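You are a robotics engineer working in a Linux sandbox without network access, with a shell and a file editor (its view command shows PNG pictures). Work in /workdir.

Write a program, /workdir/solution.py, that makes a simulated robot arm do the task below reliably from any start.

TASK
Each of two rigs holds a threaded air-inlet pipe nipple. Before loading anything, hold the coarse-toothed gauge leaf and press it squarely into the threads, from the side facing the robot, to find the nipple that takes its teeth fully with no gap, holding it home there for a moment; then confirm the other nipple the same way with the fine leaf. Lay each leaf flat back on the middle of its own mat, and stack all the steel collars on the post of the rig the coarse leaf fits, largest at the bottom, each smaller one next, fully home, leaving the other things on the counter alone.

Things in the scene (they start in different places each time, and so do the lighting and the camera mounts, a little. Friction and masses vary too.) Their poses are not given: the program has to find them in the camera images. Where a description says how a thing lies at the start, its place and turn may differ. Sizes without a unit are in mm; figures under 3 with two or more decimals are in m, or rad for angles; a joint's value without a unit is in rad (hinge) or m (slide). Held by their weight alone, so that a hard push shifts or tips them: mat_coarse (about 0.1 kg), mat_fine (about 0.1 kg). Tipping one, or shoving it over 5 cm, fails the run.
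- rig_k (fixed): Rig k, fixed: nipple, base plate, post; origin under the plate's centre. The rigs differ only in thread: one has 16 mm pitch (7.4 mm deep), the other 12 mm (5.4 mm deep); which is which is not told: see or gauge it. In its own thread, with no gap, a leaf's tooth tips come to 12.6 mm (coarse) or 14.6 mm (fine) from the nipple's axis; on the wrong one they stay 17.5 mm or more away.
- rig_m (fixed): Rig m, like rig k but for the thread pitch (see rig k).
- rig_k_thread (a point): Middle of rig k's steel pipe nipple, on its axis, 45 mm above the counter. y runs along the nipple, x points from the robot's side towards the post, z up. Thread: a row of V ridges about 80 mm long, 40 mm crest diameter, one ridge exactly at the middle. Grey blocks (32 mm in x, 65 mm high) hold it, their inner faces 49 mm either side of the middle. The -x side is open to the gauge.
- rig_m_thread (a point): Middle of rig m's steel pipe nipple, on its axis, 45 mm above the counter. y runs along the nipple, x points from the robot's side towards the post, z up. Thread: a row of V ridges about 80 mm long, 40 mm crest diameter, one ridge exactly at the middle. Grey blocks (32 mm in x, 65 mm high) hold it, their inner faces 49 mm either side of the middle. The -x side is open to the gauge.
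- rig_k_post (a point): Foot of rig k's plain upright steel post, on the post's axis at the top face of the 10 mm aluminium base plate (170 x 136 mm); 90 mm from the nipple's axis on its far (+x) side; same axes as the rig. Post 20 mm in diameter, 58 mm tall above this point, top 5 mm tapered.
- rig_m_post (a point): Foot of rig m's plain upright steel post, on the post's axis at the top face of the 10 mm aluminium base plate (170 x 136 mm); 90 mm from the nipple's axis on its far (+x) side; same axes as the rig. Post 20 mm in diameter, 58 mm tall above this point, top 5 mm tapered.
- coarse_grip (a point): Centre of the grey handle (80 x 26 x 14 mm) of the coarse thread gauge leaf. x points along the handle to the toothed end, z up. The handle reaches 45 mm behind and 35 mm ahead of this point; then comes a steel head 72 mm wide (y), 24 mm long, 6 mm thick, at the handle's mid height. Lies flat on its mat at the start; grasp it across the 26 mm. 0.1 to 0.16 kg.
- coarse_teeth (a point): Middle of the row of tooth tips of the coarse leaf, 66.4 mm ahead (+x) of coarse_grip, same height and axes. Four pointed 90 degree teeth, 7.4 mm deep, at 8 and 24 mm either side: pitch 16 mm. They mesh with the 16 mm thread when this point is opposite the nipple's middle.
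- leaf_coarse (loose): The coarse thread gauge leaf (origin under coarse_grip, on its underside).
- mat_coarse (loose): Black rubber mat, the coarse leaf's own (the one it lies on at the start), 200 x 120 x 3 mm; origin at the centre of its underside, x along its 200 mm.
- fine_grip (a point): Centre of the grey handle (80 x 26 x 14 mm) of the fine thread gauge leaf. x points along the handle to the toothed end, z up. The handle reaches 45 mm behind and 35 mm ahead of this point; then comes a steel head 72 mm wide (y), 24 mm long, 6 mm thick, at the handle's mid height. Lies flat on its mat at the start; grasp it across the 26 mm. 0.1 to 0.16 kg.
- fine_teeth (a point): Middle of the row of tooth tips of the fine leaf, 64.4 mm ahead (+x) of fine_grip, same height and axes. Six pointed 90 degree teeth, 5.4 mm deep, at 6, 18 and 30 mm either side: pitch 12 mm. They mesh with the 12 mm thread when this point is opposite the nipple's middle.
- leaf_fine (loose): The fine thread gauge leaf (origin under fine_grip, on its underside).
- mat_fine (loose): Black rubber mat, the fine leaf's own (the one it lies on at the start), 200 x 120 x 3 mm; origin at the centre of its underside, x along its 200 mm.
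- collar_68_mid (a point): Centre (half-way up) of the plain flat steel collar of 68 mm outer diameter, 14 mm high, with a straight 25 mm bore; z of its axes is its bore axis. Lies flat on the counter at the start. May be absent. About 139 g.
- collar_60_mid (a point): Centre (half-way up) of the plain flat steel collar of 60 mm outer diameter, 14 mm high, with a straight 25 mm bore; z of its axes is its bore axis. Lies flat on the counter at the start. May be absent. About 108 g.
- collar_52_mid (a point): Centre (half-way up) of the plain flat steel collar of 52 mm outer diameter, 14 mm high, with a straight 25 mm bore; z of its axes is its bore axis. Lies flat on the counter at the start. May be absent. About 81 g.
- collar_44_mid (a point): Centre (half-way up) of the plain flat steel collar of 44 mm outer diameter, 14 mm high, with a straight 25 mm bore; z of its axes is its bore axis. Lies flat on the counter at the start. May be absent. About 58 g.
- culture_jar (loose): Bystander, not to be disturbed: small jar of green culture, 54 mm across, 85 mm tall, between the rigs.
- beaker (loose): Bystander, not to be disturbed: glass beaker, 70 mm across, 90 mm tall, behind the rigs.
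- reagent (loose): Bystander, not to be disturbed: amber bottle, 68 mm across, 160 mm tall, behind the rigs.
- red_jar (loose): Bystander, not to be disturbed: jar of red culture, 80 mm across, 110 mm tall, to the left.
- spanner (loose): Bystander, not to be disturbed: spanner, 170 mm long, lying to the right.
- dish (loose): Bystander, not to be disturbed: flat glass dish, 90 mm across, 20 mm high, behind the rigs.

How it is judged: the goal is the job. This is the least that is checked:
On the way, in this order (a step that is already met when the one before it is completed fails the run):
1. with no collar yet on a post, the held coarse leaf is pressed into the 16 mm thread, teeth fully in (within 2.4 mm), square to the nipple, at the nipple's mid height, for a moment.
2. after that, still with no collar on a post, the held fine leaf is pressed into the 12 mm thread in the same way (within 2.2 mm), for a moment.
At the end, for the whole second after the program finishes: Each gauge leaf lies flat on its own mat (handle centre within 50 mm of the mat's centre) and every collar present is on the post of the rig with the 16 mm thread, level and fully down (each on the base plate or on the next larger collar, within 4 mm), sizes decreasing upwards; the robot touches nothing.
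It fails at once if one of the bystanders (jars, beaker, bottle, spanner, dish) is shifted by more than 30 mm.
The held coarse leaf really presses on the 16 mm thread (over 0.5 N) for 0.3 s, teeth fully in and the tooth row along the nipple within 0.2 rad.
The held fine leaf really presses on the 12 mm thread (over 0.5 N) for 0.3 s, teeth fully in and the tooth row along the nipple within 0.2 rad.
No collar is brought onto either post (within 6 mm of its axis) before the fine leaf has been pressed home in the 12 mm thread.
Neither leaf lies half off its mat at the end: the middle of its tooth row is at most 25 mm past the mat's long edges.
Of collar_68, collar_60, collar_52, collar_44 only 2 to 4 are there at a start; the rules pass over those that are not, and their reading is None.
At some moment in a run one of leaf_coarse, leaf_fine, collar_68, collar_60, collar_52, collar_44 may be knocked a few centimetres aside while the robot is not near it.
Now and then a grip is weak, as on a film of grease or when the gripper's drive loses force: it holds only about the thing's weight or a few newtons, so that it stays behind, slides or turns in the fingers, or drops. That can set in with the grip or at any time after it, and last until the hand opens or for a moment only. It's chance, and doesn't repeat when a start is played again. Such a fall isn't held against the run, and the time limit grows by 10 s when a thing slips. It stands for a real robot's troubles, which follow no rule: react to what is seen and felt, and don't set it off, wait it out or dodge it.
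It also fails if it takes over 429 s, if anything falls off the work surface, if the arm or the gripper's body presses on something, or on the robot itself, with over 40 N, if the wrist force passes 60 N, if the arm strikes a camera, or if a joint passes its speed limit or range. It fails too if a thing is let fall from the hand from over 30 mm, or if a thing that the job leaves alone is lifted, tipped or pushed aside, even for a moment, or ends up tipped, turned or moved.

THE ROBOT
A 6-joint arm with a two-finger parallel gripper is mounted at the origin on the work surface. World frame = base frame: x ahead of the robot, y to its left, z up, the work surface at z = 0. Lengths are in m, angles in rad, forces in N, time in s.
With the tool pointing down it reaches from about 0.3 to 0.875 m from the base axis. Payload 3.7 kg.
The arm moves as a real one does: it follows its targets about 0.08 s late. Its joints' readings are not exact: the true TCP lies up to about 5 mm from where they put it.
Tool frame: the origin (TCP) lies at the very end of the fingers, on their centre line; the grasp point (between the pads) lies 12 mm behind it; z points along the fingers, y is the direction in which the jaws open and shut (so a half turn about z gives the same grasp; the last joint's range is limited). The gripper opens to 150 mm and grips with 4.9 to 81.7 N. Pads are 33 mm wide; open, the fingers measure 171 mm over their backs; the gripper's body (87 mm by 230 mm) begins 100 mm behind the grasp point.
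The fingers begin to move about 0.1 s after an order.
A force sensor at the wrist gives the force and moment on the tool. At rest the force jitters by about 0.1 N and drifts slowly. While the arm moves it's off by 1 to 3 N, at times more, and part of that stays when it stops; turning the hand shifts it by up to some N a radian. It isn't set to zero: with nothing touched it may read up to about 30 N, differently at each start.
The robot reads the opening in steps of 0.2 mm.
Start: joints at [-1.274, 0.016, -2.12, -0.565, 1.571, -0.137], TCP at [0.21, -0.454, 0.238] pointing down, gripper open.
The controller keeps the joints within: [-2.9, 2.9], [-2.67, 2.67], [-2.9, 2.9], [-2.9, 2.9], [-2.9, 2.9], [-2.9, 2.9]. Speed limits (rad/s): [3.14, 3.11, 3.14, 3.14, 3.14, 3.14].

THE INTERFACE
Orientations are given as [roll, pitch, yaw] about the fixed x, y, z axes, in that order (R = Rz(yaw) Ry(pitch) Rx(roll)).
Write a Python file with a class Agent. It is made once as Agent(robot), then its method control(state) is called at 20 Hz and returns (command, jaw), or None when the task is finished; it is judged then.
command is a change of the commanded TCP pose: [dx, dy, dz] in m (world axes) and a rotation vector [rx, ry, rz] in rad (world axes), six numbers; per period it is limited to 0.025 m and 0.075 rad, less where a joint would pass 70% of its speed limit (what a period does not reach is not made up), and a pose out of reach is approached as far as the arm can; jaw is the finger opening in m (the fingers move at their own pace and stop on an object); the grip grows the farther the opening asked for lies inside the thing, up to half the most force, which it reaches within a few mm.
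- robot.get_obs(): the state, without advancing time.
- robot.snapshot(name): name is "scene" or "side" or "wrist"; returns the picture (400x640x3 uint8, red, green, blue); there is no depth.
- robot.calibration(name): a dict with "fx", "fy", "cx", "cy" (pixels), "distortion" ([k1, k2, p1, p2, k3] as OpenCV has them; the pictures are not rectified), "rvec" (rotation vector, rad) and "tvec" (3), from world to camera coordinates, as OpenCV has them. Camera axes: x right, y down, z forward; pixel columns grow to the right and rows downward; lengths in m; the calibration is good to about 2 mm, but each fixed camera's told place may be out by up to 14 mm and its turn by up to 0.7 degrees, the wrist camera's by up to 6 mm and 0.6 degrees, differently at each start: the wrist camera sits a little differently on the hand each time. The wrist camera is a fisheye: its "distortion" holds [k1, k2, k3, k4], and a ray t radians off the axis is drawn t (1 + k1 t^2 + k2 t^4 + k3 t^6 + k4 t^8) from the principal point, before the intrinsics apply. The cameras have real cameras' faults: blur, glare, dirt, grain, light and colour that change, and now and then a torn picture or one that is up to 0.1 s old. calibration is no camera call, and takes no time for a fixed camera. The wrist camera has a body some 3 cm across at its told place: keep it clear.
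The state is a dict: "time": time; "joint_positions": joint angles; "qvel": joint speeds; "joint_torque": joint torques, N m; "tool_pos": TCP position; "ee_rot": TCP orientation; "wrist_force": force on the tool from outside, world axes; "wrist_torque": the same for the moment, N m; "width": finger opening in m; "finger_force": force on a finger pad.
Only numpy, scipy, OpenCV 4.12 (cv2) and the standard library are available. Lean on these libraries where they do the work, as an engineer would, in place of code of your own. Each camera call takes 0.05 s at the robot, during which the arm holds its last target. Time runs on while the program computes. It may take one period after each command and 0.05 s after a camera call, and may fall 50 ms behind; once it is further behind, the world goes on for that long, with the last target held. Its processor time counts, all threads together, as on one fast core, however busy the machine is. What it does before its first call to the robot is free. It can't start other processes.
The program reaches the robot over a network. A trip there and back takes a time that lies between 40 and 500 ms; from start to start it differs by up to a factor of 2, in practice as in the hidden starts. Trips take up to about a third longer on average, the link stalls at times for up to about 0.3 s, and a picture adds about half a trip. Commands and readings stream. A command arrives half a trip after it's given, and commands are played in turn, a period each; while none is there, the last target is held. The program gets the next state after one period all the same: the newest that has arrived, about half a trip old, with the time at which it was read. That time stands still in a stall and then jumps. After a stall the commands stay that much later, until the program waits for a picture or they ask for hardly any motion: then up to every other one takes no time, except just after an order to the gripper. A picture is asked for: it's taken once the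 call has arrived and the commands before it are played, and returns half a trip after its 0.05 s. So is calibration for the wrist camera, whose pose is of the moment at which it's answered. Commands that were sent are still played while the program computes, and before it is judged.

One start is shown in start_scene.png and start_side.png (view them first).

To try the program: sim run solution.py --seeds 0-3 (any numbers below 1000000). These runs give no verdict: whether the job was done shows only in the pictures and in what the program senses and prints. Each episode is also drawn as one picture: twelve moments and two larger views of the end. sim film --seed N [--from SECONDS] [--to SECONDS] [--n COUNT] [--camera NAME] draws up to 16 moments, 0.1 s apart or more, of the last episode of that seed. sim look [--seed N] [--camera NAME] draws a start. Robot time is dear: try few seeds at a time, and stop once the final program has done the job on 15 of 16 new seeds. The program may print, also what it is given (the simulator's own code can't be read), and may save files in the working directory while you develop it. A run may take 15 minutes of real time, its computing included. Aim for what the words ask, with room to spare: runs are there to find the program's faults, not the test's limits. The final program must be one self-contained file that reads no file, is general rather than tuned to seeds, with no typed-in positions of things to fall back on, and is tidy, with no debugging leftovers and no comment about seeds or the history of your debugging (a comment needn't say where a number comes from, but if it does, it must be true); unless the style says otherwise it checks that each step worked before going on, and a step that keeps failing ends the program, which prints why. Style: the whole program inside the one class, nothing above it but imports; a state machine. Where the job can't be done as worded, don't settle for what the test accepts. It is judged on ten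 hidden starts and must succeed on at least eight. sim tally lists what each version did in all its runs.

```bash
cd /workdir; ls -la; sim --help; nproc; python3 -c "import cv2,scipy,numpy;print(cv2.__version__,scipy.__version__,numpy.__version__)"
```

View /workdir/start_scene.png

View /workdir/start_side.png

```text
total 776
drwxr-xr-x  3 agent agent   4096 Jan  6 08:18 .
drwxr-xr-x 23 root  root    4096 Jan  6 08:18 ..
drwxr-xr-x  2 agent agent   4096 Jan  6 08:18 pics
-rw-r--r--  1 agent agent 451477 Jan  1  1970 start_scene.png
-rw-r--r--  1 agent agent 326781 Jan  1  1970 start_side.png
usage: sim [-h] {run,look,film,tally} ...

positional arguments:
  {run,look,film,tally}

options:
  -h, --help            show this help message and exit
4
4.12.0 1.16.1 2.3.5
```

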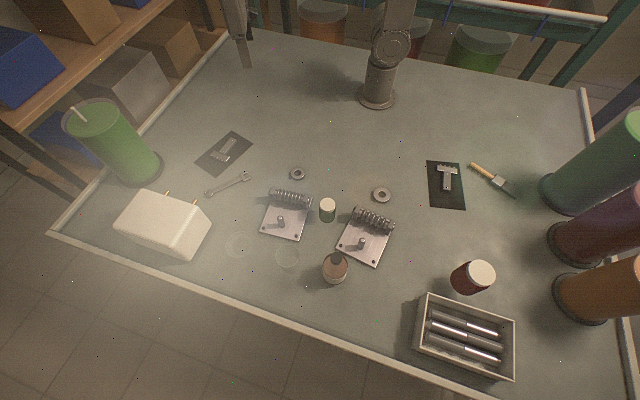

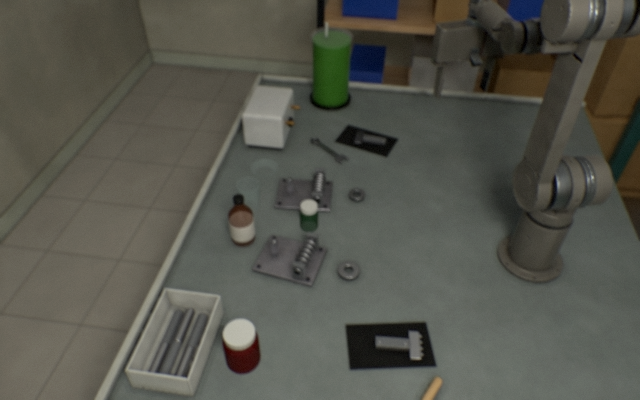

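```bash
cd /workdir; sim run --help; sim look --help; sim film --help; sim tally; ls pics; for s in 1 2 3 4; do sim look --seed $s; done; sim look --seed 1 --camera wrist; ls pics
```

```text
usage: sim run [-h] [--seeds SEEDS] [--film] program

positional arguments:
  program

options:
  -h, --help     show this help message and exit
  --seeds SEEDS
  --film
usage: sim look [-h] [--seed SEED] [--camera CAMERA]

options:
  -h, --help       show this help message and exit
  --seed SEED
  --camera CAMERA
usage: sim film [-h] [--seed SEED] [--from START] [--to STOP] [--n N]
                [--camera CAMERA]

options:
  -h, --help       show this help message and exit
  --seed SEED
  --from START
  --to STOP
  --n N
  --camera CAMERA
no runs yet
picture: /workdir/pics/look_1.png
picture: /workdir/pics/look_2.png
picture: /workdir/pics/look_3.png
picture: /workdir/pics/look_4.png
picture: /workdir/pics/look_5.png
look_1.png
look_2.png
look_3.png
look_4.png
look_5.png
```

```bash
cd /workdir; python3 -c "
import cv2,numpy as np
I=[cv2.imread(f'pics/look_{i}.png') for i in range(1,6)]
print([i.shape for i in I])
cv2.imwrite('m.png',np.vstack([np.hstack(I[:2]),np.hstack(I[2:4])]))"
```

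View /workdir/m.png

View /workdir/pics/look_5.png

```text
[(400, 640, 3), (400, 640, 3), (400, 640, 3), (400, 640, 3), (400, 640, 3)]
```

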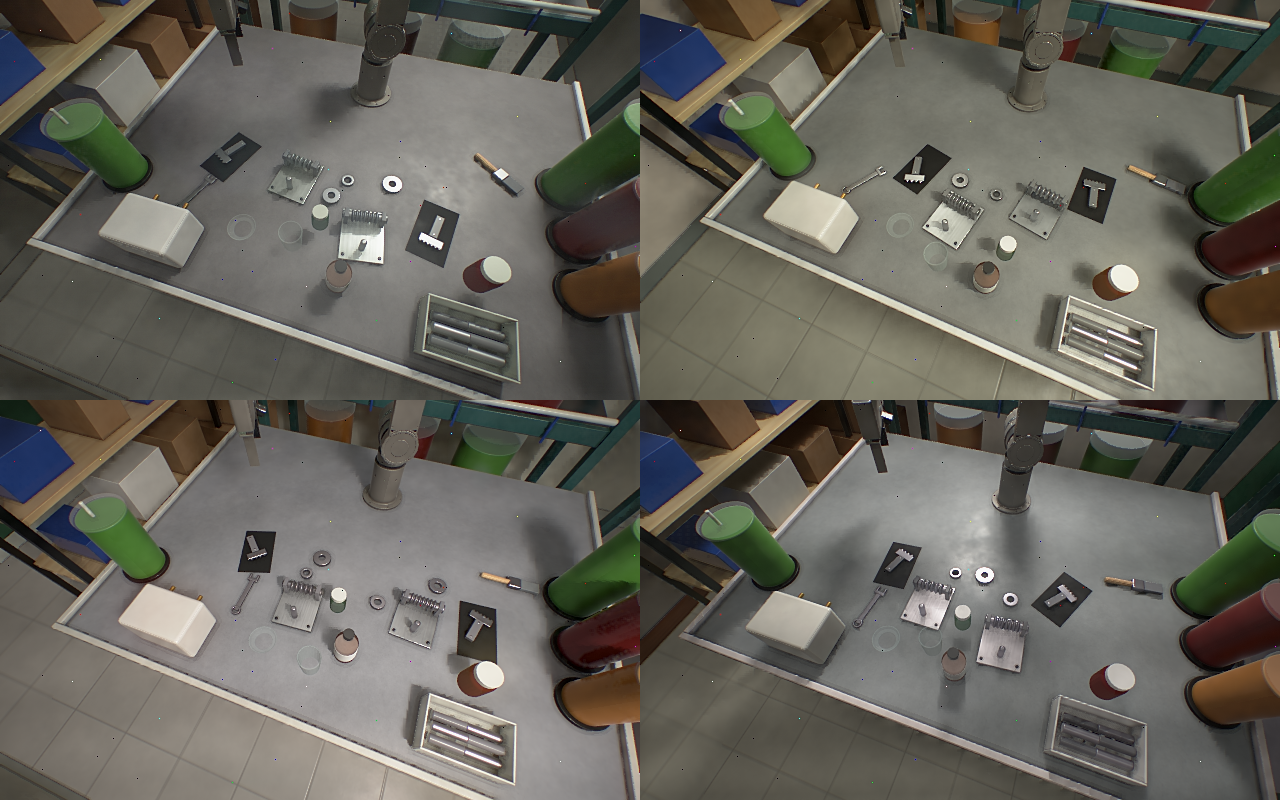

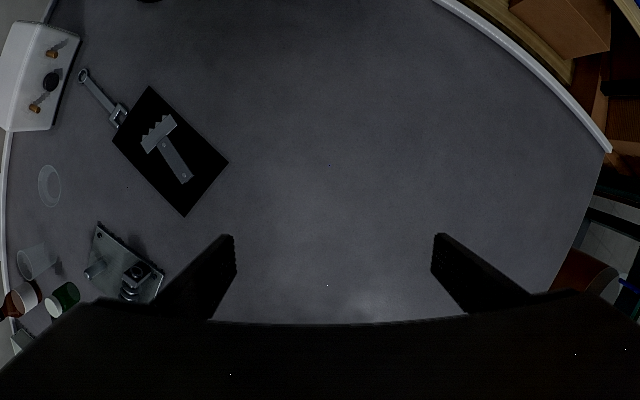

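```bash
cd /workdir; mkdir -p d; cat > probe.py <<'E'
import numpy as np, cv2, pickle, time
from scipy.spatial.transform import Rotation as Rot
class Agent:
    def __init__(s, robot):
        s.r=robot; s.g=s.run(); s.log=[]; s.shots=[]; s.jaw=0.15
    def control(s, st):
        s.st=st; s.log.append(st)
        try: return next(s.g)
        except StopIteration:
            pickle.dump((s.log,s.shots),open('d/probe_%d.pkl'%int(time.time()*10),'wb')); return None
    def move(s,p,R,v=0.25):
        n=int(max(np.linalg.norm(p-s.p)/v,(R*s.R.inv()).magnitude()/0.8)*1.5/0.05)+2
        d=p-s.p; w=(R*s.R.inv()).as_rotvec()
        u=np.linspace(0,1,n+1); u=u*u*(3-2*u)
        for k in np.diff(u): yield np.r_[d*k,w*k],s.jaw
        s.p=p;s.R=R
        for i in range(16): yield np.zeros(6),s.jaw
    def shot(s,n):
        t=s.st['time']; im=s.r.snapshot(n); c=s.r.calibration(n); o=s.r.get_obs()
        s.shots.append((n,im,c,o)); print(n,t,o['time'],np.round(o['tool_pos'],4),np.round(s.p,4),np.round(o['joint_positions'],2),np.round(o['wrist_force'],2))
    def run(s):
        print(s.st); s.p=np.array(s.st['tool_pos']); s.R=Rot.from_euler('xyz',s.st['ee_rot']);R0=s.R
        for n in ['scene','side','wrist']:
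            s.shot(n); print(s.shots[-1][2])
        for p,yaw in [((.42,-.3,.25),0),((.45,-.15,.22),90),((.45,0.,.22),90),((.45,.15,.22),90),((.45,.35,.22),90),((.45,0.15,.13),90),((.45,-0.15,.13),90),((.45,-0.15,.2),0),((.45,-0.15,.2),-90)]:
            yield from s.move(np.array(p),Rot.from_euler('z',yaw,degrees=True)*R0)
            s.shot('wrist')
        s.jaw=0.026
        for i in range(40): yield np.zeros(6),s.jaw
        s.shot('wrist')
E
time sim run probe.py --seeds 1
```

```text
seed 1: ran (33.46 s)
  peaks (forces smoothed over 0.04 s; joint_speed as a share of its limit): {'wrist_N': 0.99, 'joint_speed': 0.25}
  printed:
    {'time': 0.0, 'joint_positions': array([-1.27379916,  0.01618218, -2.12046563, -0.56428223,  1.57080063,
           -0.13679706]), 'qvel': array([-0.00042917, -0.00158009, -0.0033113 , -0.00132446,  0.00264229,
            0.00216029]), 'joint_torque': array([  0.06678231, -21.04567177,  16.78783496,  -4.81158802,
             0.06266934,   0.0596361 ]), 'tool_pos': array([ 0.21001939, -0.45314671,  0.23787274]), 'ee_rot': array([-3.14137439e+00,  1.55399931e-03, -1.13700194e+00]), 'wrist_force': array([ 1.02166462, -6.62841878, -2.99176289]), 'wrist_torque': array([0.02594533, 0.00941979, 0.00508164]), 'finger_force': 0.0, 'width': 0.150017}
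    scene 0.0 0.2083 [ 0.21   -0.4532  0.238 ] [ 0.21   -0.4531  0.2379] [-1.27  0.02 -2.12 -0.56  1.57 -0.14] [ 0.86 -6.59 -3.1 ]
    {'fx': 276.8148148148148, 'fy': 276.8148148148148, 'cx': 319.5, 'cy': 199.5, 'distortion': array([ 0.001 , -0.0002,  0.    ,  0.    ,  0.    ]), 'rvec': array([ 1.64505829,  2.24050919, -0.57088172]), 'tvec': array([ 0.2182874 , -0.46487933,  1.18074458])}
    side 0.0 0.5333 [ 0.21   -0.4531  0.238 ] [ 0.21   -0.4531  0.2379] [-1.27  0.02 -2.12 -0.56  1.57 -0.14] [ 0.83 -6.42 -3.21]
    {'fx': 510.33333333333337, 'fy': 510.33333333333337, 'cx': 319.5, 'cy': 197.38888888888889, 'distortion': array([0.0297, 0.    , 0.    , 0.    , 0.    ]), 'rvec': array([ 0.17195928, -2.80487556,  1.2536812 ]), 'tvec': array([0.58482636, 0.12443079, 1.42377302])}
    wrist 0.0 0.9917 [ 0.21   -0.4532  0.238 ] [ 0.21   -0.4531  0.2379] [-1.27  0.02 -2.12 -0.56  1.57 -0.14] [ 0.95 -6.67 -3.44]
    {'fx': 299.52, 'fy': 299.62399999999997, 'cx': 315.264, 'cy': 216.32, 'distortion': array([-0.02263,  0.00157, -0.00204, -0.     ]), 'rvec': array([-0.66012062,  2.99787101,  0.35887569]), 'tvec': array([0.01967036, 0.4549425 , 0.56803326])}
    wrist 3.425 3.9167 [ 0.4202 -0.3005  0.2506] [ 0.42 -0.3   0.25] [-0.75  0.04 -2.05 -0.52  1.57  0.38] [ 0.9  -6.2  -2.94]
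    wrist 7.7083 8.2 [ 0.4501 -0.1505  0.2206] [ 0.45 -0.15  0.22] [-0.47 -0.02 -2.22 -0.63  1.57 -0.9 ] [ 1.49 -3.22 -3.05]
    wrist 9.95 10.425 [ 0.4501 -0.0006  0.2206] [0.45 0.   0.22] [-0.15 -0.08 -2.28 -0.63  1.57 -0.59] [ 1.59 -3.13 -2.83]
    wrist 12.175 12.6667 [0.4502 0.1494 0.2205] [0.45 0.15 0.22] [ 0.18 -0.02 -2.22 -0.63  1.57 -0.26] [ 1.46 -3.43 -3.07]
    wrist 14.725 15.1917 [0.4501 0.3494 0.2204] [0.45 0.35 0.22] [ 0.54  0.2  -1.97 -0.6   1.57  0.11] [ 1.41 -3.38 -3.11]
    wrist 17.3917 17.8917 [0.4502 0.1495 0.1307] [0.45 0.15 0.13] [ 0.18  0.19 -2.38 -1.    1.57 -0.26] [ 1.43 -3.21 -2.85]
    wrist 20.5333 21.025 [ 0.4502 -0.1505  0.1306] [ 0.45 -0.15  0.13] [-0.47  0.19 -2.38 -1.    1.57 -0.9 ] [ 1.56 -3.42 -3.09]
    wrist 24.825 25.3167 [ 0.4502 -0.1505  0.2007] [ 0.45 -0.15  0.2 ] [-0.47  0.02 -2.26 -0.71  1.57  0.67] [ 1.28 -6.36 -2.87]
    wrist 29.1083 29.5917 [ 0.4502 -0.1505  0.2007] [ 0.45 -0.15  0.2 ] [-0.47  0.02 -2.26 -0.71  1.57  2.24] [-2.07 -6.31 -3.02]
    wrist 31.5917 32.0833 [ 0.4502 -0.1506  0.2007] [ 0.45 -0.15  0.2 ] [-0.47  0.02 -2.26 -0.71  1.57  2.24] [-2.09 -6.13 -3.13]
seed 1 drawn, picture: /workdir/pics/film_1_1.png
1 run

real	0m35.577s
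user	0m0.032s
sys	0m0.016s
```

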